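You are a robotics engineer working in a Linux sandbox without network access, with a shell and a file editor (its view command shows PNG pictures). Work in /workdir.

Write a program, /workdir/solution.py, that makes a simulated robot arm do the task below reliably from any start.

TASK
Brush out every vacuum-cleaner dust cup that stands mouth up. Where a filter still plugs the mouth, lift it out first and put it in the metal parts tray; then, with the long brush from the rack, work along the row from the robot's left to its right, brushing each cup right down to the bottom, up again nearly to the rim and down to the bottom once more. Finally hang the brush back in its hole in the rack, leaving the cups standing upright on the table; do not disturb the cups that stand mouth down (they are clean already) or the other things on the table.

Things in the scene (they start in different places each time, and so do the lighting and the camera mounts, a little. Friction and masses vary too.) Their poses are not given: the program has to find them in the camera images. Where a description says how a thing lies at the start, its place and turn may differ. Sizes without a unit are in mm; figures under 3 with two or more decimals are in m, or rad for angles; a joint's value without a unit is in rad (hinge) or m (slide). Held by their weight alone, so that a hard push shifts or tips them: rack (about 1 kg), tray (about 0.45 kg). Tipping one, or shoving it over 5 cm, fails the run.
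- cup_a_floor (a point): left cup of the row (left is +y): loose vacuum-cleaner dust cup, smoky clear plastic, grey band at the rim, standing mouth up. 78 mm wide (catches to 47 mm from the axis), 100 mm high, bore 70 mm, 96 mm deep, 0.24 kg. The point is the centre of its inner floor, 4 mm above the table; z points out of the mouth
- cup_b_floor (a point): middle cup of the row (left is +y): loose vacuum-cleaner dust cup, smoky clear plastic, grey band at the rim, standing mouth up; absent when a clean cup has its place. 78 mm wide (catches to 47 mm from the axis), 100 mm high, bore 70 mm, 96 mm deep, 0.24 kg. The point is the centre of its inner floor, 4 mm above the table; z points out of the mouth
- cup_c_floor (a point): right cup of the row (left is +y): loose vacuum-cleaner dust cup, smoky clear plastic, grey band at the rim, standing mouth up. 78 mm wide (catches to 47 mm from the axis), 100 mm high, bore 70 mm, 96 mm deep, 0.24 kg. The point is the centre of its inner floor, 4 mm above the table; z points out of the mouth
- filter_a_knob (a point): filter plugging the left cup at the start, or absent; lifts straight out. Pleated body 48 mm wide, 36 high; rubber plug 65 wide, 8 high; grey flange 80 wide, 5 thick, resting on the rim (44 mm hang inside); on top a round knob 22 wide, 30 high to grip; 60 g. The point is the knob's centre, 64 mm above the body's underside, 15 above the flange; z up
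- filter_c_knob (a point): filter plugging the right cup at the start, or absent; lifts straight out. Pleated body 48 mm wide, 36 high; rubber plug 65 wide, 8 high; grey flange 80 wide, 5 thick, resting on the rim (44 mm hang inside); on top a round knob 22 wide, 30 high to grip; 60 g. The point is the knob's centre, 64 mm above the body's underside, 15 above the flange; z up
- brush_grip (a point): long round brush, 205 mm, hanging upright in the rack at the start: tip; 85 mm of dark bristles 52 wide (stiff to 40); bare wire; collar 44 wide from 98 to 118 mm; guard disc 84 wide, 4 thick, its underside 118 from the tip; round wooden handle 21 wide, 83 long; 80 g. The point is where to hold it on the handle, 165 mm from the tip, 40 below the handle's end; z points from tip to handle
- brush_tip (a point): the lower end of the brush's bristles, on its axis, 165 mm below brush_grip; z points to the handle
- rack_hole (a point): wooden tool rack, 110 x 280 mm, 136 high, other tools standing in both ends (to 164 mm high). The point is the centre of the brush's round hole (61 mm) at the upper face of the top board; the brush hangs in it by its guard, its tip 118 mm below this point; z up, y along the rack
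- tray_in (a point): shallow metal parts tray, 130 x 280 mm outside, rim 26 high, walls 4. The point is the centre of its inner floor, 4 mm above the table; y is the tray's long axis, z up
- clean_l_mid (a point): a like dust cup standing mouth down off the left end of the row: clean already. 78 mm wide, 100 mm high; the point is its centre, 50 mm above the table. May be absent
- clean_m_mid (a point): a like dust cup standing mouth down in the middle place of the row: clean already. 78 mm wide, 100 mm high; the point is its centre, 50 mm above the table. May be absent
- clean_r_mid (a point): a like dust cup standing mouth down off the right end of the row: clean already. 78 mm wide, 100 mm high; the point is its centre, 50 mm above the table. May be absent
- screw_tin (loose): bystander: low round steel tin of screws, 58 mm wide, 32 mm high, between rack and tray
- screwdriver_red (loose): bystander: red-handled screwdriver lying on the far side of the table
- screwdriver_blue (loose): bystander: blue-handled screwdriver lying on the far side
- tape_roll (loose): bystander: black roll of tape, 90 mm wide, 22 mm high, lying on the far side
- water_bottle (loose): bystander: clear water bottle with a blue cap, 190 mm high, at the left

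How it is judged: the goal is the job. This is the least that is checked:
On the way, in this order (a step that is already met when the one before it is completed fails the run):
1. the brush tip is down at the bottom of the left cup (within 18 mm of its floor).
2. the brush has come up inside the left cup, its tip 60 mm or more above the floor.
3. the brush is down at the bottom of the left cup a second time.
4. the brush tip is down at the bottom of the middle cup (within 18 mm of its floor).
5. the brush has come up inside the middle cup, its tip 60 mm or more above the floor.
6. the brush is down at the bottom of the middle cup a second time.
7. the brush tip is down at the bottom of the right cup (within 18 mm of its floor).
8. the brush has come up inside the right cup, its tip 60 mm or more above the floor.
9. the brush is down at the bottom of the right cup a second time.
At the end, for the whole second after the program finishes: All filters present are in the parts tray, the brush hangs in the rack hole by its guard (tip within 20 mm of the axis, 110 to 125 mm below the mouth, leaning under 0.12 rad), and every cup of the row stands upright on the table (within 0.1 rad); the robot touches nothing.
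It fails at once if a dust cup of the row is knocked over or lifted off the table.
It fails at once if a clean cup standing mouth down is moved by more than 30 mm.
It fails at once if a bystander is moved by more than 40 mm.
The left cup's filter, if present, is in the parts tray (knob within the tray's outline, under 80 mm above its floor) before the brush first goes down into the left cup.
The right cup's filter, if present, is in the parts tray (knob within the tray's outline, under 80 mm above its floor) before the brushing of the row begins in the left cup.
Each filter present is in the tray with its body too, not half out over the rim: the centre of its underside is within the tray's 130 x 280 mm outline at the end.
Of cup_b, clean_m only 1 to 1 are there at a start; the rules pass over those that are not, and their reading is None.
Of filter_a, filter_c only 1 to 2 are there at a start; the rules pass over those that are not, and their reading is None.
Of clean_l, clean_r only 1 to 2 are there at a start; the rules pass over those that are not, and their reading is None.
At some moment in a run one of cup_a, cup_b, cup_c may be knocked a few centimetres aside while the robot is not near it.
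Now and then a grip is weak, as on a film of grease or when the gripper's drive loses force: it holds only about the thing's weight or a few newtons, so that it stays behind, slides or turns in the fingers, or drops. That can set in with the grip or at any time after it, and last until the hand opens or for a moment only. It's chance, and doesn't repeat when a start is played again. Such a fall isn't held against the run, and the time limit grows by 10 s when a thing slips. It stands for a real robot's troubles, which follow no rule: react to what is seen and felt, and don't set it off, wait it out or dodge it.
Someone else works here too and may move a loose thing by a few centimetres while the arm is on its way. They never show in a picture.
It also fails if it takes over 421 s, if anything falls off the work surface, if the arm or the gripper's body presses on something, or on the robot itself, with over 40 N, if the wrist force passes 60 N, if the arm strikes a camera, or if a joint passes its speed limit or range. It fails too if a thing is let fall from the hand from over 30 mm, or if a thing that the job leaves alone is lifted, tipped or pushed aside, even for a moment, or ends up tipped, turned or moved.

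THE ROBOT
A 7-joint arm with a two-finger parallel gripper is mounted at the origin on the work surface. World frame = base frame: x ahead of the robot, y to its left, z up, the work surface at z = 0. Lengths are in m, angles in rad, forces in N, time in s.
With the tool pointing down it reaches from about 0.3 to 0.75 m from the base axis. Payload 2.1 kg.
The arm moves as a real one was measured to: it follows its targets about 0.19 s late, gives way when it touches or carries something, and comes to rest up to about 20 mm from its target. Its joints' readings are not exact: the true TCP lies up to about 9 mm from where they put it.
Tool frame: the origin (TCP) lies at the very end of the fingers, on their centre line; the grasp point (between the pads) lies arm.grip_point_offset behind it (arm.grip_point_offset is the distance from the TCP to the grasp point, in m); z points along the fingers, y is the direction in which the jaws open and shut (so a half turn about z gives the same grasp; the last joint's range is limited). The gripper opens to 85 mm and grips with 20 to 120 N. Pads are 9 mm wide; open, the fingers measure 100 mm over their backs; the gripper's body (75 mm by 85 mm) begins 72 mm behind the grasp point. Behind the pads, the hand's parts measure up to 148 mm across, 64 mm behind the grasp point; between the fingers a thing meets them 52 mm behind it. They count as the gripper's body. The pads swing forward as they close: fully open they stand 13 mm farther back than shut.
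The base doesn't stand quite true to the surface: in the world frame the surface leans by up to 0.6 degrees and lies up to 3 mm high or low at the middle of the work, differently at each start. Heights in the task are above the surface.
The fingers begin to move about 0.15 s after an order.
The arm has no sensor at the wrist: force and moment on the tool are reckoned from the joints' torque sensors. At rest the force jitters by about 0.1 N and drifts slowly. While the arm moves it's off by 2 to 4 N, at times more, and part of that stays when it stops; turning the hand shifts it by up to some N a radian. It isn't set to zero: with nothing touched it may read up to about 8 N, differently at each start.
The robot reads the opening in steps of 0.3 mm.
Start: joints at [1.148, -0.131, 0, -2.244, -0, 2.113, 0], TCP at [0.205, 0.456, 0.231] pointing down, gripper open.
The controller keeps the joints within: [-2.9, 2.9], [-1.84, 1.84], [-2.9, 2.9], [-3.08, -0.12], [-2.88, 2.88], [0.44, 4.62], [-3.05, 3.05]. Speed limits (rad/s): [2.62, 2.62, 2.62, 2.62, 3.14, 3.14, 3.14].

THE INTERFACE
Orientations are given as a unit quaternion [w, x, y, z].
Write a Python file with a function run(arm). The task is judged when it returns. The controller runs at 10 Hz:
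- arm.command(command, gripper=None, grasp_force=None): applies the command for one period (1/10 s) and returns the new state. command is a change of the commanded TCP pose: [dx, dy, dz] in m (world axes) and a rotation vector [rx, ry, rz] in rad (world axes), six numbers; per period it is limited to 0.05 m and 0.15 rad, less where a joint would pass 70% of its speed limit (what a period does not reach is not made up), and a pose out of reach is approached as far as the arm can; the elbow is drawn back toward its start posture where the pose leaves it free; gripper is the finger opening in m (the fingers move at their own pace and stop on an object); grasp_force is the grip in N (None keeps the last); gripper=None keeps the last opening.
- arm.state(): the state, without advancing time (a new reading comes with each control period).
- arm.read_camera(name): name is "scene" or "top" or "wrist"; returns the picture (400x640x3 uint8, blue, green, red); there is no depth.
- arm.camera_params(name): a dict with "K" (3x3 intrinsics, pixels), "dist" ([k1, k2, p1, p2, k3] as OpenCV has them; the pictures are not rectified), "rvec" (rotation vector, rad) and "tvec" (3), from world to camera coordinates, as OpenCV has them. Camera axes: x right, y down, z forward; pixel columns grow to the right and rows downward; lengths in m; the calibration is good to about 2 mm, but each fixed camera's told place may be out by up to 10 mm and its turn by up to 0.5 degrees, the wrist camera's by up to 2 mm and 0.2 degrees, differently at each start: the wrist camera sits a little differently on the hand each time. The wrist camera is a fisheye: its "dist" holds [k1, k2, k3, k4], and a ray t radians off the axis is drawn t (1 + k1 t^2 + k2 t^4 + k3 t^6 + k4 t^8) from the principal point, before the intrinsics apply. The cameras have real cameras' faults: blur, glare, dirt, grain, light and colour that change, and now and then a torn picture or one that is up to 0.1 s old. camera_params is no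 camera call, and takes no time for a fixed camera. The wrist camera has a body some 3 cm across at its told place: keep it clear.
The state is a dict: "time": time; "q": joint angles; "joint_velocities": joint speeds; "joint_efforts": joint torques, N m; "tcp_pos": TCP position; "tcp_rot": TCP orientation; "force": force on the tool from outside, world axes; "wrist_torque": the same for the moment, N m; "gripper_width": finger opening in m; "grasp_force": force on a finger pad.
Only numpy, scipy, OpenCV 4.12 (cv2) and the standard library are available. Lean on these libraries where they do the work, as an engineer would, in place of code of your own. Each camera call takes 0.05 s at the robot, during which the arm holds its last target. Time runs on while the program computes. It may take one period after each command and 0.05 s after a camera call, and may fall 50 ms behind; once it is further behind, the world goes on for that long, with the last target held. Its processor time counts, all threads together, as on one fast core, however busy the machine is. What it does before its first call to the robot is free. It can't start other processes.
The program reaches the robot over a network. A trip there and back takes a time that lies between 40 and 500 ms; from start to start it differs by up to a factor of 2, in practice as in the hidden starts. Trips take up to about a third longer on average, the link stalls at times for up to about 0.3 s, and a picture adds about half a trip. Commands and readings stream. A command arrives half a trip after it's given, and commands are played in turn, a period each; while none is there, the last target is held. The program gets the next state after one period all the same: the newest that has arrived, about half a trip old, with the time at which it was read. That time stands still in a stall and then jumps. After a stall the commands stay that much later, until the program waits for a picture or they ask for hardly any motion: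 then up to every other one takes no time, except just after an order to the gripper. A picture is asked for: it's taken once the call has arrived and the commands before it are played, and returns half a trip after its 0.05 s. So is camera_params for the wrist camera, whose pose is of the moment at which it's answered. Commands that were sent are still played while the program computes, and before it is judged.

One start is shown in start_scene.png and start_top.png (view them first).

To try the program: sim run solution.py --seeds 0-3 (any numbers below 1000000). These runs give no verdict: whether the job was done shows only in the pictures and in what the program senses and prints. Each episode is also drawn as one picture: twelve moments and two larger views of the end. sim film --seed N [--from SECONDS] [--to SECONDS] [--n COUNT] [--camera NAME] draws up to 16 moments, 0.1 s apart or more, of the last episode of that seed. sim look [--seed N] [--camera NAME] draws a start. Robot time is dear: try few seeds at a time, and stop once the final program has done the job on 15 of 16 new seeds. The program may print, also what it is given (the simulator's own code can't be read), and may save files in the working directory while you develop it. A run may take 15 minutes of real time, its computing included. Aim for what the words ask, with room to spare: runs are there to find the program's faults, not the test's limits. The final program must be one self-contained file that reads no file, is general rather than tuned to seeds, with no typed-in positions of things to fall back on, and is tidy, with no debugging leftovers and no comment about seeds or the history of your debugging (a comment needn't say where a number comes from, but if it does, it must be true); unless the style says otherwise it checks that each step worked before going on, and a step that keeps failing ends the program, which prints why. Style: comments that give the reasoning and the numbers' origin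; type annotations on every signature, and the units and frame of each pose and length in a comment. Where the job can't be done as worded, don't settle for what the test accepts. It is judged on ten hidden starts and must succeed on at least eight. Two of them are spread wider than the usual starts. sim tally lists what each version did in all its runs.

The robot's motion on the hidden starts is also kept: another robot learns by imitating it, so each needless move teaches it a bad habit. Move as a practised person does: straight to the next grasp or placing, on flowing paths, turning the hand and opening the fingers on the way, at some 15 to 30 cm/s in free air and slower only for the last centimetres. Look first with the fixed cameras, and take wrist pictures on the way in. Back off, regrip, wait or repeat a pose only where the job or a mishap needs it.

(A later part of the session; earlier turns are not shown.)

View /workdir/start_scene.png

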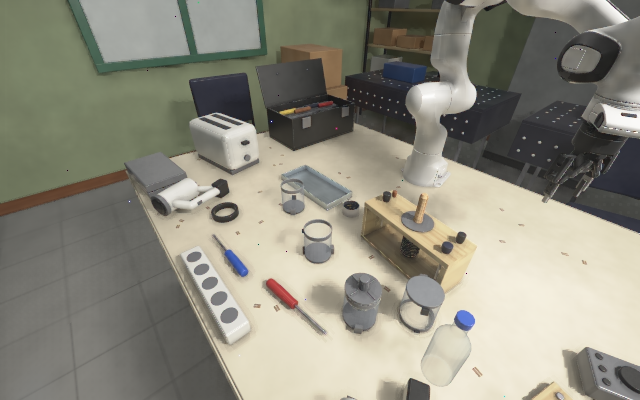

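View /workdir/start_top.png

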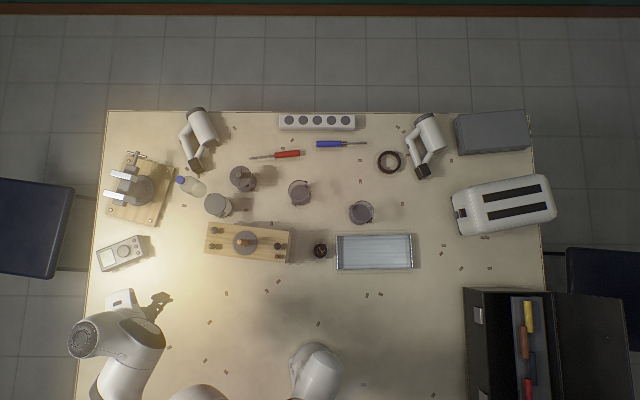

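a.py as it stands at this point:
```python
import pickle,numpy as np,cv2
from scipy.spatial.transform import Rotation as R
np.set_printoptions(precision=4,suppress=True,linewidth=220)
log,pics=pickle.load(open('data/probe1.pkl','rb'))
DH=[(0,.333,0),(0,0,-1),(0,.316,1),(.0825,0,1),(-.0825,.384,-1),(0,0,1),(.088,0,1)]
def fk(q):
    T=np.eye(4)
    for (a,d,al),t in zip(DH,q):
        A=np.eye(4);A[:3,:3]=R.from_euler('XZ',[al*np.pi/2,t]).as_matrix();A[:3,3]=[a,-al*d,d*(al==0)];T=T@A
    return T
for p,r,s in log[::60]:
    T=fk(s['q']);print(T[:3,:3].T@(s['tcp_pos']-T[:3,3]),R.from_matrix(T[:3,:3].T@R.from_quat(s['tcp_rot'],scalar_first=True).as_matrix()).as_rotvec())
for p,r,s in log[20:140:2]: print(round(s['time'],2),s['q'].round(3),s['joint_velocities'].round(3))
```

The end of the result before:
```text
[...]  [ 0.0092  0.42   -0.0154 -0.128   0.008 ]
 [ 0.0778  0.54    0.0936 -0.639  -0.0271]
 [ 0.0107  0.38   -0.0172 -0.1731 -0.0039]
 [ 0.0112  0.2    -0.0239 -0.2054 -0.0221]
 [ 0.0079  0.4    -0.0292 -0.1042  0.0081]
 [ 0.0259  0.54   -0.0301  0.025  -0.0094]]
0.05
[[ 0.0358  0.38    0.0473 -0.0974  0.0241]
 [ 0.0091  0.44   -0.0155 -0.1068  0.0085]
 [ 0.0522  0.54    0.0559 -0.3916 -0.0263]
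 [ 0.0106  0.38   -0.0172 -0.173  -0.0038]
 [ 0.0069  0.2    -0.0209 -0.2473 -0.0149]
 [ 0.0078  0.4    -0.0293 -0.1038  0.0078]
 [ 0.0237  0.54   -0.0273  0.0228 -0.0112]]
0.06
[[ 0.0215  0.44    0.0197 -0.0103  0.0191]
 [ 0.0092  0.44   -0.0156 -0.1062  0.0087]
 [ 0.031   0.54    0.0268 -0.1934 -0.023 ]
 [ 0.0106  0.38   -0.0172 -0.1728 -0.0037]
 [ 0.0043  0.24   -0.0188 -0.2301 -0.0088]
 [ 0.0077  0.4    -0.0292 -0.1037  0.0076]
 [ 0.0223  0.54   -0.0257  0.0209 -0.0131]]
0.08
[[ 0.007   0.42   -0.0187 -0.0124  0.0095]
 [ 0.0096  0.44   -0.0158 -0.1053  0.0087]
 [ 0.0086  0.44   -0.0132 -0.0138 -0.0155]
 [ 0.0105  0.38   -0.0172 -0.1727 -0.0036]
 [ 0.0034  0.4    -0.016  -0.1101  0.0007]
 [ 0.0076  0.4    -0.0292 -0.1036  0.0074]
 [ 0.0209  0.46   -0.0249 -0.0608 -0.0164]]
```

```bash
cd /workdir; cat > a.py <<'E'
import pickle,numpy as np,cv2
rows=[]
for s in [0,6,13,22,23,11,30,9]:
    d=pickle.load(open(f'data/s{s}.pkl','rb'))
    row=[]
    for im in [d['top'][0][130:290,170:470],d['scene'][0][130:400,200:520]]:
        L=np.log(cv2.GaussianBlur(im.astype('f4'),(0,0),0.7)+8)
        for ch,g in [(L[...,2],200),(L[...,2]-L[...,0],600)]:
            c=np.clip((ch-np.median(ch))*g+170,0,255).astype('u1')
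            row.append(cv2.resize(c,(int(c.shape[1]*270/c.shape[0]),270),interpolation=cv2.INTER_CUBIC))
    rows.append(np.hstack(row))
cv2.imwrite('v.png',np.vstack(rows))
E
python3 a.py
```

View /workdir/v.png

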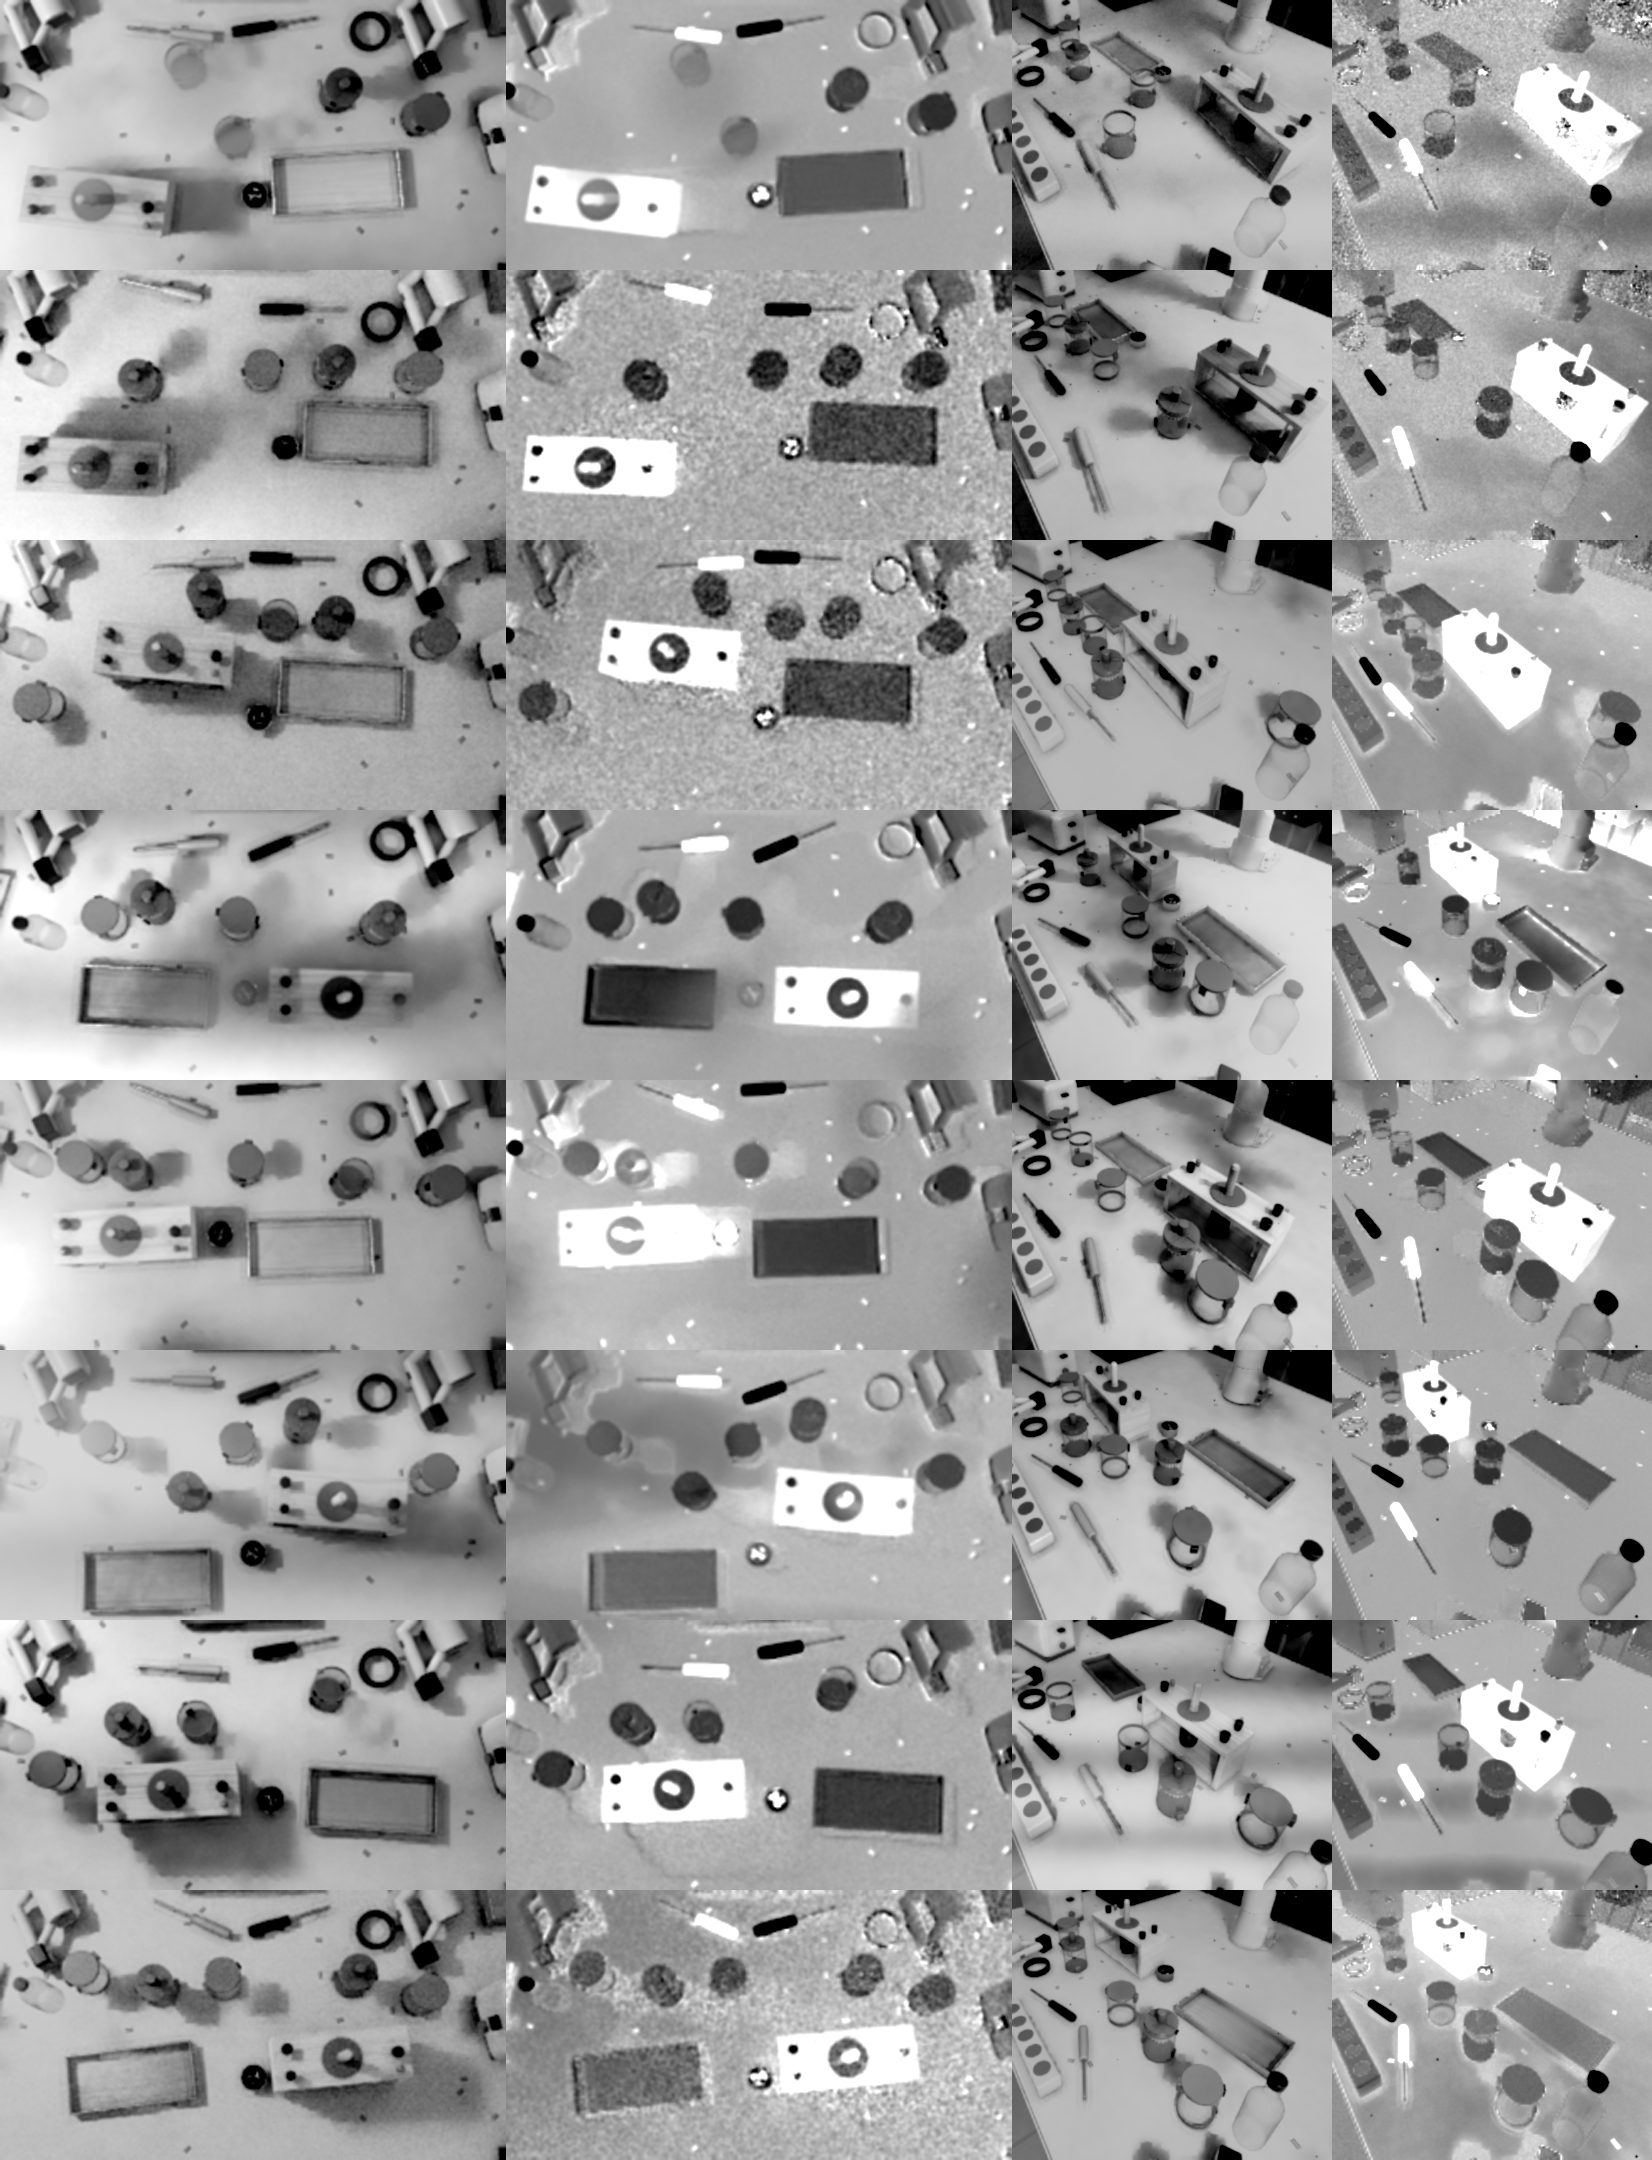

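```bash
cd /workdir; cat > a.py <<'E'
import pickle,numpy as np,cv2
log,pics=pickle.load(open('data/probe1.pkl','rb'))
c=[(0,297,170),(0,222,45),(1,285,160),(1,398,85),(2,303,155),(3,302,167),(4,297,192),(4,345,48),(5,283,245),(6,165,175),(6,195,45),(8,293,212)]
ims=[cv2.resize(cv2.getRectSubPix(pics[i][0],(100,100),(u,v)),None,fx=4.5,fy=4.5,interpolation=cv2.INTER_CUBIC) for i,u,v in c]
cv2.imwrite('v.png',np.vstack([np.hstack(ims[j:j+4]) for j in range(0,12,4)]))
E
python3 a.py
```

View /workdir/v.png

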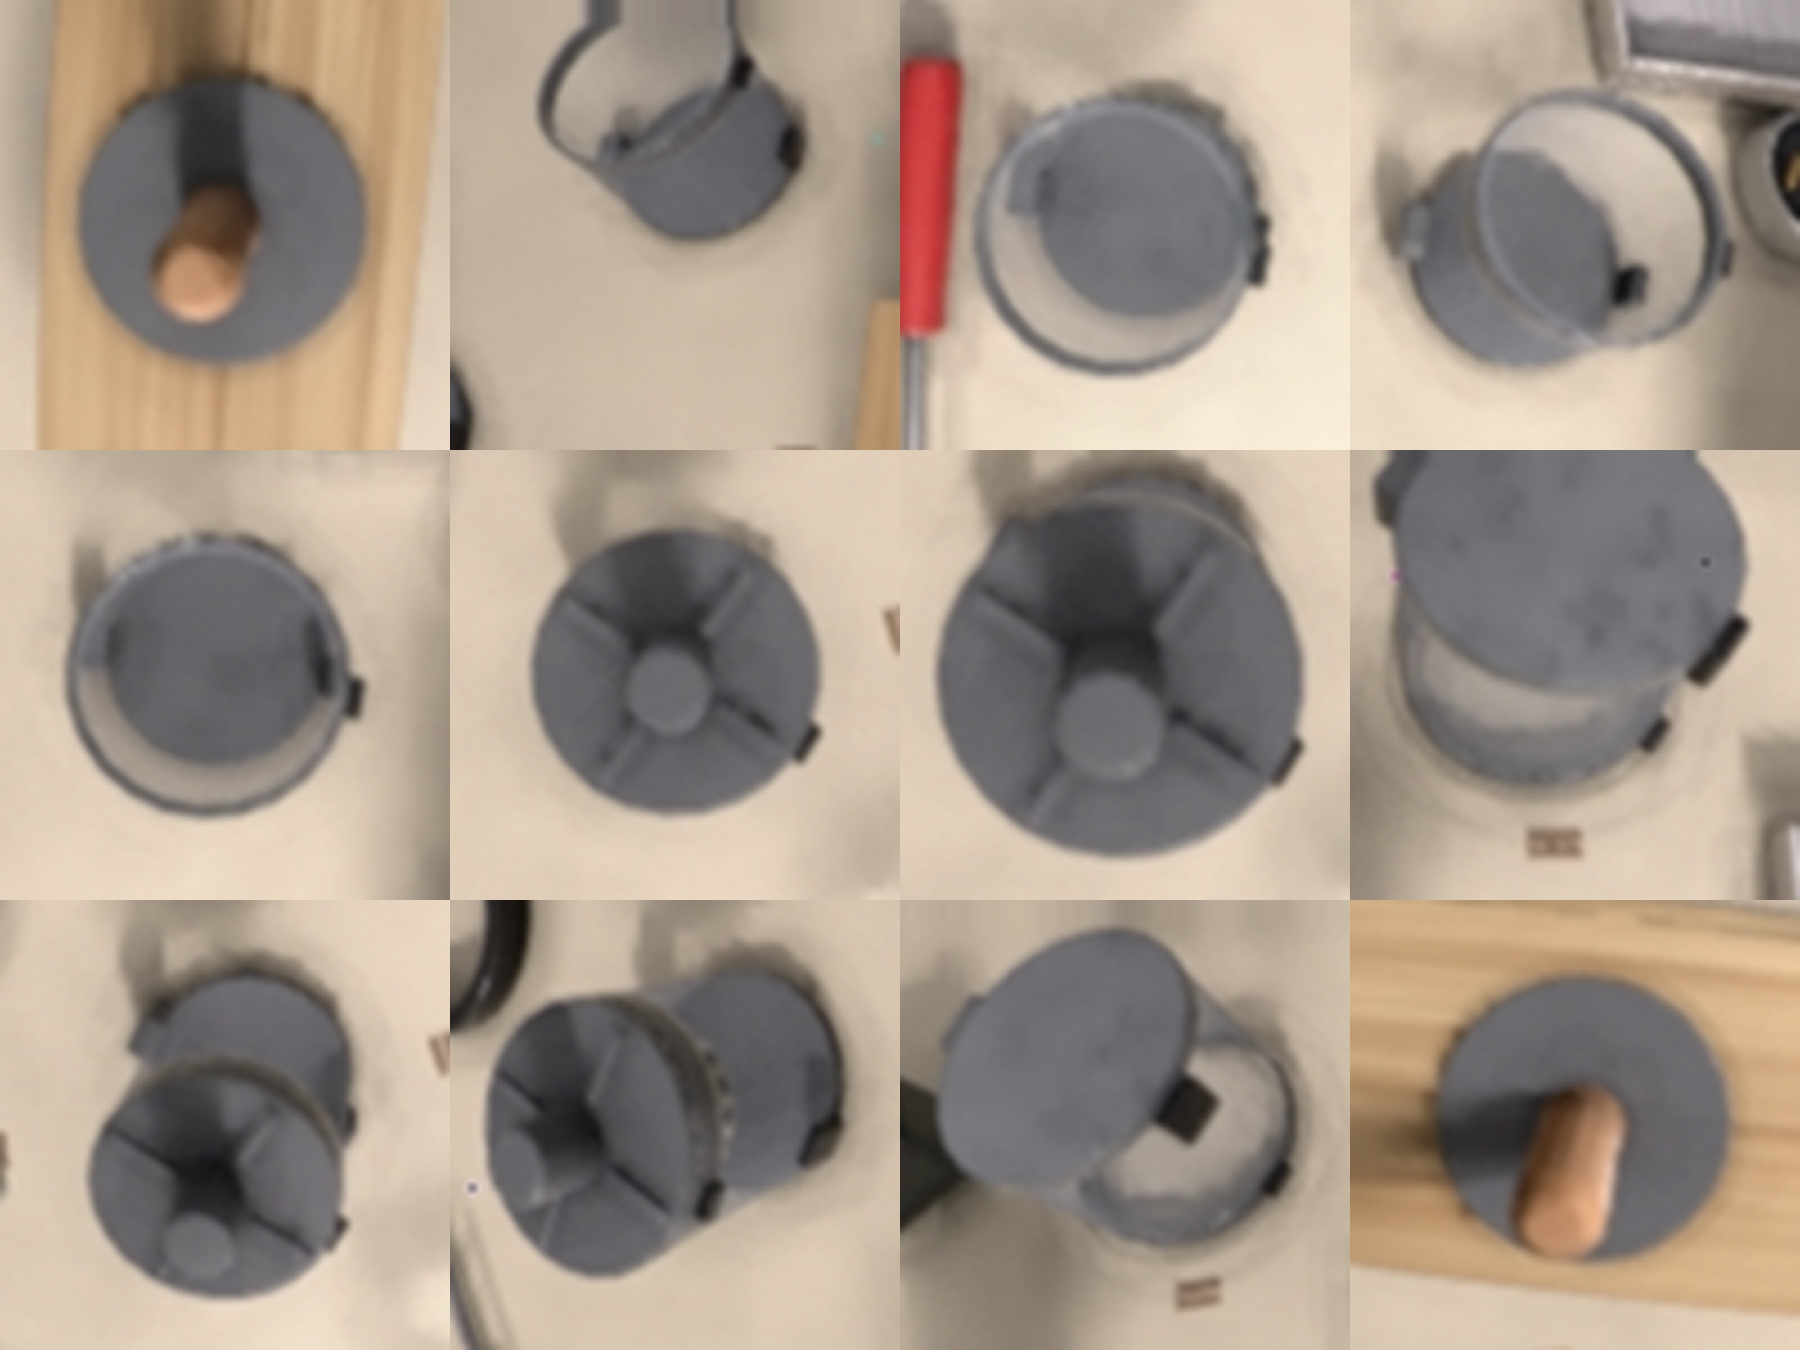

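```bash
cd /workdir; cat > per.py <<'E'
from __future__ import annotations
from dataclasses import dataclass, field
import cv2, numpy as np
from scipy import ndimage, optimize
from scipy.spatial.transform import Rotation
Array=np.ndarray
cv2.setNumThreads(1)
UP=np.array([0,0,1.])
class View:
    def __init__(self, image, params, fisheye=False):
        self.image=image
        self.K,self.dist=np.asarray(params['K'],float),np.asarray(params['dist'],float)
        self.rvec,self.tvec=np.asarray(params['rvec'],float),np.asarray(params['tvec'],float)
        self.lens=cv2.fisheye if fisheye else cv2
        self.rot=Rotation.from_rotvec(self.rvec).as_matrix()
        self.eye=-self.rot.T@self.tvec
        log=np.log(cv2.GaussianBlur(image.astype(np.float32),(0,0),0.6)+12)
        self.layers=np.dstack([(log[...,1]+log[...,2])/2, cv2.GaussianBlur(log[...,2]-log[...,0],(0,0),0.7)])
    def project(self,pts):
        pts=np.asarray(pts,float)
        return self.lens.projectPoints(pts.reshape(-1,1,3),self.rvec,self.tvec,self.K,self.dist)[0].reshape(*pts.shape[:-1],2)
    def plan(self,corner,shape,step):
        to_cam=np.column_stack([self.rot[:,0]*step,self.rot[:,1]*step,self.rot@corner+self.tvec])
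        maps=self.lens.initUndistortRectifyMap(self.K,self.dist,np.linalg.inv(to_cam),np.eye(3),shape,cv2.CV_32FC1)
        return cv2.remap(self.layers,*maps,cv2.INTER_LINEAR,borderMode=cv2.BORDER_REPLICATE)
    def edges(self,corner,shape,step):
        plan=cv2.GaussianBlur(self.plan(corner,shape,step),(0,0),0.8)
        g=np.stack([cv2.Sobel(plan,-1,1,0),cv2.Sobel(plan,-1,0,1)],-1)/8
        size=np.linalg.norm(g,axis=-1,keepdims=True)
        floor=np.maximum(2.0*np.median(size[::3,::3],axis=(0,1)),[[0.012],[0.004]])
        return (g/np.hypot(size,floor)).astype(np.float32)

@dataclass
class Outline:
    points:Array; normals:Array; sign:tuple
def circle(r,z,sign,n=64):
    a=np.linspace(0,2*np.pi,n,endpoint=False);N=np.c_[np.cos(a),np.sin(a),0*a]
    return Outline(r*N+z*UP,N,sign)
def rectangle(w,l,z,yaw,sign):
    P=[];N=[]
    for s in(-1,1):
        for y in np.linspace(-l/2,l/2,40):P.append((s*w/2,y,z));N.append((s,0,0))
        for x in np.linspace(-w/2,w/2,24):P.append((x,s*l/2,z));N.append((0,s,0))
    r=Rotation.from_euler('z',yaw)
    return Outline(r.apply(P),r.apply(N),sign)
class Search:
    def __init__(self,view,centre,reach,step,margin):
        self.view,self.step=view,step
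        self.m=int(margin/step)+2
        n=np.round(np.broadcast_to(reach,2)/step).astype(int)
        self.origin=np.asarray(centre,float)-step*np.r_[n,0]
        self.shape=tuple(int(v) for v in 2*(n+self.m)+1);self.cache={}
    def score(self,outlines):
        total=0;m=self.m
        for o in outlines:
            z=o.points[0,2]
            if z not in self.cache:self.cache[z]=self.view.edges(self.origin+[-m*self.step,-m*self.step,z],self.shape,self.step)
            e=np.einsum('yxcd,c->yxd',self.cache[z],np.float32(o.sign))
            k=np.zeros((2*m+1,2*m+1,2),np.float32);ij=np.round(o.points[:,:2]/self.step).astype(int)+m
            np.add.at(k,(ij[:,1],ij[:,0]),o.normals[:,:2]/len(ij))
            total=total+cv2.matchTemplate(e,k,cv2.TM_CCORR)
        return total
    def point(self,row,col): return self.origin+self.step*np.array([col,row,0])
    def peaks(self,score,n,gap):
        top=np.argwhere(score==ndimage.maximum_filter(score,int(gap/self.step)|1))
        top=sorted(top,key=lambda rc:-score[tuple(rc)])[:n]
        return [(float(score[r,c]),self.point(r,c)) for r,c in top]
CUP=[circle(.039,.1,(.3,.3)),circle(.039,.002,(.2,.2))]
def find_box(search,model):
    best=[(*search.peaks(search.score(model(a)),1,.05)[0],a) for a in np.radians(np.arange(-40,41,4))]
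    return max(best,key=lambda b:b[0])
rack=lambda a:[rectangle(.11,.28,.136,a,(0,-.5)),circle(.042,.136,(0.1,.4))]
tray=lambda a:[rectangle(.13,.28,.02,a,(.25,.75))]

def paint(view,base,kind,box):
    """greyness picture"""
    S=4;x0,y0,w,h=box
    def hull(r,z0,z1):
        pts=np.vstack([circle(r,z,0,32).points for z in(z0,z1)])+base
        uv=((view.project(pts)-[x0,y0]+.5)*S-.5).round().astype(np.int32)
        return cv2.fillConvexPoly(np.zeros((h*S,w*S),np.uint8),cv2.convexHull(uv),1)>0
    def band(z0,z1): return hull(.0397,z0,z1)&~(hull(.0365,z0,z0)&hull(.0365,z1,z1))
    body=hull(.039,0,.1);g=0.2*body.astype(np.float32)
    if kind=='down': g[band(0,.01)|hull(.039,.096,.1)]=1
    else: g[band(.09,.1)|hull(.039,0,.004)]=1
    if kind=='plugged':
        g[hull(.024,.056,.092)]=0.8
        g[hull(.04,.09,.105)]=1
        g[hull(.013,.105,.133)]=1.3
        g[hull(.011,.135,.135)]=1
    return cv2.resize(g,(w,h),interpolation=cv2.INTER_AREA)
def likeness(view,base,slack):
    uv=view.project(np.vstack([circle(.046,z,0,12).points for z in(0,.11)])+base)
    lo=np.floor(uv.min(0)).astype(int)-1;hi=np.ceil(uv.max(0)).astype(int)+2;w,h=hi-lo
    scale=view.K[0,0]/np.linalg.norm(view.eye-base);s=int(slack*scale)+1
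    if (lo+.25*w<0).any() or (hi-.25*w>[640,400]).any(): return np.zeros(3)
    sig=max(2,.012*scale)
    hp=lambda a:a-cv2.GaussianBlur(a,(0,0),sig)
    patch=hp(np.dstack([cv2.getRectSubPix(np.ascontiguousarray(view.layers[...,c]),(w+2*s,h+2*s),tuple(((lo+hi-1)/2).tolist())) for c in range(2)]))
    out=[]
    for kind in('open','plugged','down'):
        t=paint(view,base,kind,(*lo,w,h))
        out.append(sum(cv2.matchTemplate(np.ascontiguousarray(patch[...,c]),hp(cv2.GaussianBlur(-t,(0,0),b)),cv2.TM_CCOEFF_NORMED) for c,b in((0,.8),(1,1.2))).max()/2)
    return np.array(out)
E
cat > t1.py <<'E'
from per import *
import pickle,time
np.set_printoptions(precision=2,suppress=True,linewidth=200)
for s in range(40):
    d=pickle.load(open(f'data/s{s}.pkl','rb'));t0=time.time()
    top,scene=View(*d['top']),View(*d['scene'])
    S=Search(top,[.53,0,0],np.array([.27,.56]),.004,.16)
    r=find_box(S,rack);t=find_box(S,tray);t1=time.time()
    S=Search(top,[.53,0,0],np.array([.27,.56]),.003,.045)
    c=[(v,p,likeness(top,p,.005),likeness(scene,p,.025)) for v,p in S.peaks(S.score(CUP),8,.09)]
    print(s,'rack %.2f'%r[0],r[1][:2],round(r[2],2),'tray %.2f'%t[0],t[1][:2],round(t[2],2),'%.2f %.2f'%(t1-t0,time.time()-t1))
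    print('   ',' | '.join('%.2f %s %s t%.2f s%.2f m%.2f'%(v,p[:2],'OFD'[np.argmax(a+b)],a.max(),b.max(),np.diff(np.sort(a+b))[-1]) for v,p,a,b in sorted(c,key=lambda c:-c[1][1]) if a.max()>.35))
E
python3 t1.py
```

```text
0 rack 0.96 [0.41 0.3 ] -0.14 tray 0.77 [ 0.45 -0.2 ] 0.07 0.44 0.10
    0.69 [0.41 0.31] F t0.53 s0.17 m0.12 | 0.63 [0.7  0.13] O t0.38 s0.56 m0.17 | 0.75 [0.54 0.02] O t0.72 s0.52 m0.02 | 0.74 [ 0.65 -0.21] F t0.80 s0.60 m0.23 | 0.74 [ 0.59 -0.39] D t0.72 s0.36 m0.10
1 rack 0.98 [ 0.39 -0.15] 0.14 tray 0.86 [0.54 0.31] 0.0 0.42 0.09
    0.63 [0.69 0.34] D t0.61 s0.61 m0.17 | 0.67 [0.68 0.1 ] F t0.74 s0.65 m0.25 | 0.69 [0.57 0.05] D t0.60 s0.50 m0.19 | 0.76 [ 0.52 -0.12] F t0.78 s0.58 m0.16 | 0.81 [ 0.39 -0.17] D t0.72 s0.33 m0.05
2 rack 0.95 [0.5 0.2] -0.07 tray 0.82 [ 0.37 -0.23] -0.14 0.44 0.10
    0.59 [0.57 0.41] D t0.56 s0.34 m0.17 | 0.69 [0.66 0.29] F t0.70 s0.41 m0.14 | 0.75 [0.51 0.2 ] F t0.61 s0.14 m0.07 | 0.60 [0.67 0.04] D t0.62 s0.42 m0.16 | 0.63 [ 0.6  -0.08] F t0.72 s0.44 m0.19
3 rack 0.97 [ 0.54 -0.28] 0.0 tray 0.83 [0.39 0.27] -0.07 0.46 0.10
    0.52 [0.65 0.33] D t0.43 s0.33 m0.12 | 0.54 [0.67 0.21] F t0.39 s0.36 m0.05 | 0.70 [ 0.68 -0.22] O t0.49 s0.52 m0.17 | 0.71 [ 0.55 -0.3 ] D t0.46 s0.24 m0.13 | 0.45 [ 0.71 -0.51] D t0.45 s0.31 m0.14
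4 rack 0.97 [0.44 0.16] -0.14 tray 0.86 [ 0.47 -0.26] -0.07 0.45 0.10
    0.60 [0.57 0.31] D t0.45 s0.57 m0.22 | 0.76 [0.44 0.17] F t0.63 s0.15 m0.09 | 0.62 [0.61 0.12] F t0.54 s0.62 m0.19 | 0.62 [ 0.62 -0.02] D t0.58 s0.64 m0.27 | 0.72 [ 0.65 -0.18] F t0.75 s0.61 m0.19 | 0.61 [ 0.61 -0.39] D t0.56 s0.48 m0.34
5 rack 0.98 [0.41 0.12] 0.0 tray 0.82 [ 0.41 -0.18] 0.0 0.44 0.09
    0.77 [0.61 0.16] O t0.72 s0.55 m0.25 | 0.85 [0.41 0.13] F t0.74 s0.18 m0.07 | 0.83 [0.52 0.02] O t0.69 s0.44 m0.03 | 0.72 [ 0.59 -0.17] F t0.78 s0.58 m0.18 | 0.61 [ 0.62 -0.39] D t0.49 s0.48 m0.33
6 rack 0.92 [0.41 0.3 ] 0.0 tray 0.74 [ 0.49 -0.28] -0.07 0.45 0.10
    0.60 [0.41 0.32] F t0.45 s0.19 m0.13 | 0.57 [0.6  0.22] F t0.67 s0.51 m0.19 | 0.54 [ 0.62 -0.05] D t0.61 s0.56 m0.28 | 0.61 [ 0.63 -0.2 ] F t0.68 s0.45 m0.12 | 0.58 [ 0.62 -0.38] D t0.46 s0.52 m0.32
7 rack 0.98 [ 0.41 -0.18] -0.07 tray 0.82 [0.45 0.27] 0.07 0.45 0.10
    0.75 [0.64 0.21] O t0.68 s0.68 m0.21 | 0.81 [0.6  0.03] O t0.74 s0.72 m0.32 | 0.79 [ 0.41 -0.2 ] F t0.70 s0.23 m0.04 | 0.72 [ 0.56 -0.27] F t0.75 s0.59 m0.21 | 0.63 [ 0.6  -0.38] D t0.55 s0.54 m0.30
8 rack 0.92 [0.37 0.26] 0.07 tray 0.71 [ 0.43 -0.11] 0.0 0.46 0.10
    0.66 [0.6  0.33] D t0.65 s0.52 m0.28 | 0.72 [0.36 0.26] F t0.58 s0.14 m0.06 | 0.76 [0.53 0.11] F t0.72 s0.43 m0.11 | 0.79 [ 0.7  -0.04] O t0.67 s0.49 m0.11 | 0.76 [ 0.65 -0.19] F t0.83 s0.64 m0.26
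9 rack 0.94 [ 0.47 -0.18] 0.07 tray 0.66 [0.45 0.27] 0.07 0.47 0.10
    0.45 [0.68 0.35] D t0.43 s0.54 m0.28 | 0.48 [0.65 0.21] F t0.57 s0.55 m0.16 | 0.57 [0.66 0.05] D t0.62 s0.70 m0.33 | 0.74 [ 0.48 -0.19] F t0.64 s0.24 m0.06 | 0.61 [ 0.66 -0.24] F t0.73 s0.66 m0.17 | 0.51 [ 0.61 -0.39] F t0.59 s0.29 m0.00
10 rack 0.95 [0.56 0.18] 0.07 tray 0.87 [ 0.51 -0.17] -0.07 0.46 0.09
    0.79 [0.57 0.18] F t0.57 s0.19 m0.10 | 0.66 [0.7  0.14] F t0.63 s0.44 m0.18 | 0.80 [ 0.66 -0.02] O t0.65 s0.29 m0.10 | 0.84 [ 0.66 -0.2 ] O t0.72 s0.57 m0.23 | 0.58 [ 0.62 -0.39] D t0.44 s0.50 m0.34
11 rack 0.97 [ 0.49 -0.17] -0.07 tray 0.75 [0.33 0.24] 0.0 0.44 0.10
    0.62 [0.63 0.34] D t0.58 s0.70 m0.31 | 0.76 [0.52 0.15] F t0.79 s0.67 m0.20 | 0.67 [0.63 0.04] D t0.68 s0.63 m0.30 | 0.69 [ 0.68 -0.11] F t0.78 s0.68 m0.23 | 0.76 [ 0.49 -0.17] F t0.65 s0.21 m0.04 | 0.79 [ 0.55 -0.39] D t0.78 s0.57 m0.37
12 rack 0.98 [ 0.41 -0.1 ] -0.07 tray 0.74 [0.37 0.31] -0.07 0.44 0.10
    0.54 [0.67 0.37] D t0.50 s0.73 m0.23 | 0.77 [0.55 0.11] F t0.82 s0.74 m0.20 | 0.77 [0.71 0.06] O t0.43 s0.63 m0.21 | 0.86 [ 0.42 -0.11] F t0.74 s0.28 m0.00 | 0.74 [ 0.56 -0.2 ] F t0.84 s0.73 m0.23 | 0.74 [ 0.6  -0.42] D t0.66 s0.56 m0.32
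13 rack 0.93 [0.58 0.18] -0.14 tray 0.72 [ 0.51 -0.2 ] -0.07 0.46 0.10
    0.62 [0.48 0.46] D t0.65 s0.28 m0.20 | 0.75 [0.59 0.19] F t0.59 s0.12 m0.07 | 0.62 [0.72 0.1 ] F t0.51 s0.45 m0.15 | 0.63 [ 0.67 -0.06] O t0.65 s0.45 m0.24 | 0.67 [ 0.67 -0.18] F t0.76 s0.51 m0.20 | 0.63 [ 0.62 -0.4 ] D t0.61 s0.41 m0.24
14 rack 0.97 [ 0.45 -0.21] 0.07 tray 0.76 [0.39 0.24] 0.07 0.44 0.10
    0.74 [0.57 0.38] D t0.77 s0.53 m0.27 | 0.66 [0.58 0.24] F t0.76 s0.56 m0.22 | 0.74 [0.61 0.  ] O t0.56 s0.57 m0.12 | 0.73 [ 0.64 -0.13] F t0.84 s0.64 m0.26 | 0.74 [ 0.46 -0.22] D t0.63 s0.30 m0.03
15 rack 0.94 [ 0.53 -0.23] -0.07 tray 0.72 [0.46 0.31] 0.07 0.44 0.10
    0.71 [0.63 0.39] D t0.61 s0.72 m0.21 | 0.70 [0.7  0.06] F t0.56 s0.60 m0.16 | 0.64 [ 0.6  -0.01] D t0.57 s0.62 m0.25 | 0.68 [ 0.71 -0.11] F t0.65 s0.58 m0.14 | 0.78 [ 0.54 -0.23] D t0.51 s0.35 m0.09 | 0.71 [ 0.67 -0.3 ] D t0.61 s0.40 m0.24
16 rack 0.96 [ 0.46 -0.1 ] 0.0 tray 0.70 [0.51 0.29] -0.07 0.44 0.09
    0.67 [0.68 0.18] F t0.63 s0.75 m0.21 | 0.55 [0.59 0.06] D t0.57 s0.57 m0.21 | 0.57 [ 0.68 -0.08] F t0.71 s0.75 m0.24 | 0.78 [ 0.46 -0.11] D t0.69 s0.33 m0.01 | 0.69 [ 0.55 -0.36] D t0.64 s0.70 m0.32
17 rack 0.97 [0.4  0.12] -0.07 tray 0.85 [ 0.36 -0.2 ] 0.0 0.44 0.09
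    0.69 [0.49 0.3 ] D t0.49 s0.59 m0.17 | 0.78 [0.6  0.18] O t0.72 s0.63 m0.21 | 0.81 [0.4  0.13] F t0.72 s0.17 m0.09 | 0.86 [0.7  0.01] O t0.62 s0.63 m0.22 | 0.78 [ 0.63 -0.18] F t0.86 s0.60 m0.24 | 0.75 [ 0.55 -0.41] D t0.74 s0.60 m0.37
18 rack 0.94 [ 0.54 -0.14] -0.07 tray 0.83 [0.41 0.24] 0.0 0.42 0.09
    0.74 [0.54 0.09] O t0.67 s0.64 m0.14 | 0.73 [0.68 0.02] D t0.68 s0.59 m0.32 | 0.61 [ 0.7  -0.12] F t0.73 s0.60 m0.21 | 0.79 [ 0.55 -0.14] D t0.60 s0.36 m0.14 | 0.61 [ 0.52 -0.38] D t0.70 s0.33 m0.17
19 rack 0.98 [ 0.41 -0.19] -0.07 tray 0.74 [0.42 0.18] 0.0 0.44 0.09
    0.69 [0.63 0.38] D t0.67 s0.54 m0.26 | 0.61 [0.67 0.19] F t0.72 s0.50 m0.15 | 0.70 [0.57 0.06] D t0.67 s0.57 m0.26 | 0.71 [ 0.6  -0.08] F t0.81 s0.65 m0.18 | 0.81 [ 0.42 -0.2 ] F t0.69 s0.17 m0.00 | 0.65 [ 0.65 -0.32] D t0.51 s0.52 m0.24
20 rack 0.97 [ 0.37 -0.27] 0.0 tray 0.83 [0.45 0.08] 0.14 0.44 0.09
    0.70 [0.71 0.05] F t0.76 s0.40 m0.17 | 0.82 [ 0.62 -0.03] O t0.70 s0.52 m0.25 | 0.83 [ 0.55 -0.23] O t0.75 s0.57 m0.22 | 0.72 [ 0.37 -0.28] D t0.58 s0.31 m0.06 | 0.76 [ 0.47 -0.42] D t0.74 s0.56 m0.25
21 rack 0.95 [0.4  0.22] 0.0 tray 0.88 [ 0.45 -0.15] -0.07 0.44 0.09
    0.65 [0.6  0.38] D t0.67 s0.72 m0.19 | 0.79 [0.4  0.23] F t0.67 s0.19 m0.08 | 0.69 [0.66 0.23] F t0.73 s0.75 m0.20 | 0.83 [0.7  0.13] O t0.49 s0.75 m0.26 | 0.48 [ 0.48 -0.05] F t0.37 s0.23 m0.02 | 0.80 [ 0.69 -0.16] O t0.68 s0.69 m0.21 | 0.71 [ 0.62 -0.37] D t0.59 s0.50 m0.27
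22 rack 0.97 [ 0.42 -0.17] -0.07 tray 0.83 [0.44 0.24] -0.07 0.44 0.10
    0.73 [0.6  0.32] D t0.78 s0.26 m0.20 | 0.72 [0.64 0.21] F t0.71 s0.54 m0.17 | 0.67 [0.6  0.03] D t0.65 s0.58 m0.21 | 0.68 [0.44 0.01] D t0.45 s0.16 m0.01 | 0.78 [ 0.43 -0.18] D t0.72 s0.32 m0.08 | 0.66 [ 0.58 -0.28] F t0.74 s0.63 m0.15
23 rack 0.95 [0.47 0.26] 0.07 tray 0.81 [ 0.46 -0.14] 0.07 0.45 0.10
    0.50 [0.64 0.37] D t0.37 s0.50 m0.11 | 0.70 [0.47 0.26] F t0.49 s0.16 m0.10 | 0.44 [0.62 0.26] F t0.37 s0.40 m0.17 | 0.61 [0.64 0.  ] D t0.60 s0.68 m0.30 | 0.78 [ 0.61 -0.24] O t0.68 s0.62 m0.16 | 0.34 [ 0.73 -0.27] D t0.38 s0.34 m0.05 | 0.66 [ 0.59 -0.43] D t0.62 s0.50 m0.27
24 rack 0.98 [ 0.38 -0.21] -0.07 tray 0.75 [0.52 0.28] -0.07 0.44 0.09
    0.68 [0.67 0.31] D t0.66 s0.60 m0.29 | 0.82 [0.66 0.08] O t0.57 s0.55 m0.09 | 0.68 [ 0.59 -0.03] D t0.71 s0.62 m0.20 | 0.76 [ 0.38 -0.22] F t0.64 s0.20 m0.03 | 0.75 [ 0.59 -0.23] F t0.75 s0.66 m0.26 | 0.57 [ 0.57 -0.38] D t0.63 s0.50 m0.28
25 rack 0.95 [0.45 0.1 ] 0.0 tray 0.80 [ 0.43 -0.27] 0.07 0.44 0.10
    0.69 [0.6  0.33] D t0.73 s0.66 m0.24 | 0.62 [0.66 0.13] D t0.53 s0.68 m0.20 | 0.73 [0.45 0.1 ] F t0.68 s0.26 m0.07 | 0.66 [ 0.64 -0.06] D t0.50 s0.56 m0.04 | 0.64 [ 0.61 -0.18] F t0.78 s0.45 m0.17 | 0.70 [ 0.58 -0.38] D t0.57 s0.58 m0.32
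26 rack 0.97 [0.45 0.28] 0.0 tray 0.93 [ 0.36 -0.19] -0.07 0.46 0.10
    0.74 [0.58 0.36] D t0.74 s0.47 m0.24 | 0.77 [0.46 0.28] F t0.58 s0.29 m0.09 | 0.63 [0.69 0.19] F t0.81 s0.67 m0.25 | 0.63 [0.64 0.03] D t0.68 s0.63 m0.17 | 0.75 [ 0.5  -0.17] F t0.82 s0.54 m0.16 | 0.73 [ 0.5  -0.42] D t0.66 s0.61 m0.36
27 rack 0.97 [ 0.55 -0.22] 0.0 tray 0.88 [0.52 0.2 ] -0.07 0.45 0.10
    0.74 [0.63 0.35] D t0.68 s0.27 m0.26 | 0.66 [0.69 0.21] F t0.72 s0.41 m0.19 | 0.68 [0.64 0.06] F t0.54 s0.48 m0.03 | 0.65 [ 0.68 -0.1 ] F t0.62 s0.49 m0.17 | 0.74 [ 0.56 -0.23] D t0.52 s0.31 m0.14
28 rack 0.97 [0.54 0.19] -0.07 tray 0.84 [ 0.39 -0.23] 0.14 0.45 0.10
    0.70 [0.57 0.39] D t0.47 s0.63 m0.14 | 0.79 [0.55 0.19] F t0.61 s0.18 m0.15 | 0.57 [0.68 0.13] F t0.64 s0.31 m0.03 | 0.79 [ 0.64 -0.01] O t0.61 s0.56 m0.10 | 0.75 [ 0.54 -0.24] F t0.79 s0.61 m0.20 | 0.61 [ 0.62 -0.34] D t0.57 s0.60 m0.28
29 rack 0.97 [0.48 0.12] 0.0 tray 0.87 [ 0.48 -0.19] 0.0 0.47 0.10
    0.71 [0.55 0.34] D t0.65 s0.59 m0.30 | 0.68 [0.61 0.14] F t0.76 s0.53 m0.22 | 0.81 [0.48 0.13] F t0.74 s0.13 m0.06 | 0.58 [ 0.65 -0.  ] D t0.60 s0.53 m0.24 | 0.74 [ 0.63 -0.12] O t0.61 s0.59 m0.21 | 0.75 [ 0.57 -0.42] D t0.78 s0.65 m0.34
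30 rack 0.98 [0.47 0.16] 0.0 tray 0.87 [ 0.44 -0.27] -0.07 0.51 0.10
    0.74 [0.52 0.4 ] D t0.66 s0.56 m0.31 | 0.73 [0.62 0.26] F t0.77 s0.69 m0.26 | 0.79 [0.47 0.16] F t0.70 s0.36 m0.08 | 0.77 [0.63 0.11] O t0.70 s0.72 m0.20 | 0.70 [ 0.69 -0.19] O t0.73 s0.68 m0.26
31 rack 0.95 [ 0.53 -0.25] 0.0 tray 0.74 [0.47 0.3 ] -0.07 0.48 0.10
    0.71 [0.61 0.39] D t0.71 s0.43 m0.27 | 0.64 [0.61 0.26] F t0.63 s0.44 m0.16 | 0.69 [0.6  0.01] D t0.68 s0.75 m0.28 | 0.70 [ 0.68 -0.09] O t0.60 s0.62 m0.16 | 0.68 [ 0.54 -0.26] F t0.52 s0.26 m0.10 | 0.64 [ 0.65 -0.33] D t0.59 s0.42 m0.09
32 rack 0.97 [ 0.52 -0.12] 0.0 tray 0.64 [0.47 0.29] 0.07 0.47 0.10
    0.67 [0.68 0.22] F t0.76 s0.35 m0.15 | 0.76 [0.65 0.1 ] O t0.70 s0.48 m0.13 | 0.74 [ 0.53 -0.12] F t0.70 s0.19 m0.06 | 0.69 [ 0.69 -0.14] F t0.82 s0.53 m0.21 | 0.71 [ 0.59 -0.38] D t0.76 s0.50 m0.21
33 rack 0.98 [ 0.45 -0.22] -0.07 tray 0.72 [0.35 0.24] 0.0 0.47 0.10
    0.73 [0.65 0.2 ] F t0.82 s0.67 m0.15 | 0.82 [ 0.63 -0.07] O t0.76 s0.65 m0.24 | 0.78 [ 0.46 -0.23] F t0.66 s0.24 m0.11 | 0.86 [ 0.62 -0.26] O t0.71 s0.62 m0.21 | 0.66 [ 0.6  -0.42] D t0.65 s0.45 m0.33
34 rack 0.96 [0.53 0.18] 0.0 tray 0.76 [ 0.39 -0.27] 0.07 0.47 0.10
    0.65 [0.51 0.38] D t0.42 s0.30 m0.08 | 0.71 [0.66 0.28] F t0.66 s0.35 m0.12 | 0.78 [0.54 0.19] F t0.58 s0.19 m0.02 | 0.71 [0.69 0.  ] O t0.63 s0.55 m0.19 | 0.80 [ 0.53 -0.23] O t0.71 s0.51 m0.14 | 0.74 [ 0.56 -0.37] D t0.70 s0.47 m0.22
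35 rack 0.98 [ 0.37 -0.26] 0.14 tray 0.75 [0.4  0.18] 0.07 0.47 0.10
    0.78 [0.58 0.32] D t0.76 s0.50 m0.25 | 0.72 [0.57 0.1 ] F t0.80 s0.49 m0.19 | 0.77 [ 0.59 -0.02] O t0.72 s0.72 m0.15 | 0.76 [ 0.67 -0.12] O t0.72 s0.70 m0.27 | 0.77 [ 0.37 -0.27] F t0.62 s0.22 m0.11 | 0.71 [ 0.59 -0.36] D t0.68 s0.68 m0.39
36 rack 0.97 [0.35 0.24] 0.0 tray 0.92 [ 0.41 -0.27] 0.07 0.48 0.10
    0.77 [0.59 0.34] D t0.77 s0.57 m0.18 | 0.73 [0.35 0.25] F t0.56 s0.21 m0.04 | 0.79 [0.64 0.11] F t0.83 s0.66 m0.26 | 0.85 [ 0.55 -0.03] O t0.76 s0.52 m0.19 | 0.45 [ 0.43 -0.16] D t0.36 s0.19 m0.02 | 0.74 [ 0.57 -0.21] F t0.84 s0.48 m0.18 | 0.77 [ 0.59 -0.44] D t0.72 s0.56 m0.28
37 rack 0.96 [ 0.38 -0.26] 0.07 tray 0.60 [0.45 0.28] -0.07 0.47 0.10
    0.59 [0.64 0.33] D t0.49 s0.52 m0.25 | 0.57 [0.66 0.22] F t0.54 s0.64 m0.18 | 0.79 [ 0.59 -0.01] O t0.69 s0.61 m0.21 | 0.81 [ 0.69 -0.14] O t0.68 s0.67 m0.26 | 0.71 [ 0.38 -0.27] F t0.55 s0.23 m0.01 | 0.67 [ 0.61 -0.36] D t0.65 s0.51 m0.31
38 rack 0.97 [ 0.5  -0.23] 0.0 tray 0.76 [0.5  0.24] 0.0 0.46 0.10
    0.64 [0.62 0.41] D t0.61 s0.50 m0.24 | 0.66 [0.67 0.18] F t0.67 s0.64 m0.08 | 0.74 [ 0.6  -0.04] D t0.77 s0.75 m0.27 | 0.82 [ 0.67 -0.22] F t0.82 s0.63 m0.22 | 0.75 [ 0.51 -0.24] F t0.54 s0.29 m0.10 | 0.63 [ 0.61 -0.42] D t0.57 s0.31 m0.10
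39 rack 0.95 [ 0.53 -0.15] 0.0 tray 0.62 [0.41 0.31] -0.07 0.46 0.10
    0.73 [0.6  0.34] D t0.67 s0.62 m0.13 | 0.58 [0.6  0.19] F t0.68 s0.74 m0.22 | 0.71 [0.52 0.02] O t0.39 s0.24 m0.07 | 0.67 [0.66 0.  ] D t0.57 s0.57 m0.17 | 0.74 [ 0.7  -0.15] F t0.46 s0.59 m0.13 | 0.68 [ 0.54 -0.16] D t0.71 s0.35 m0.00 | 0.71 [ 0.59 -0.38] D t0.72 s0.43 m0.19
```

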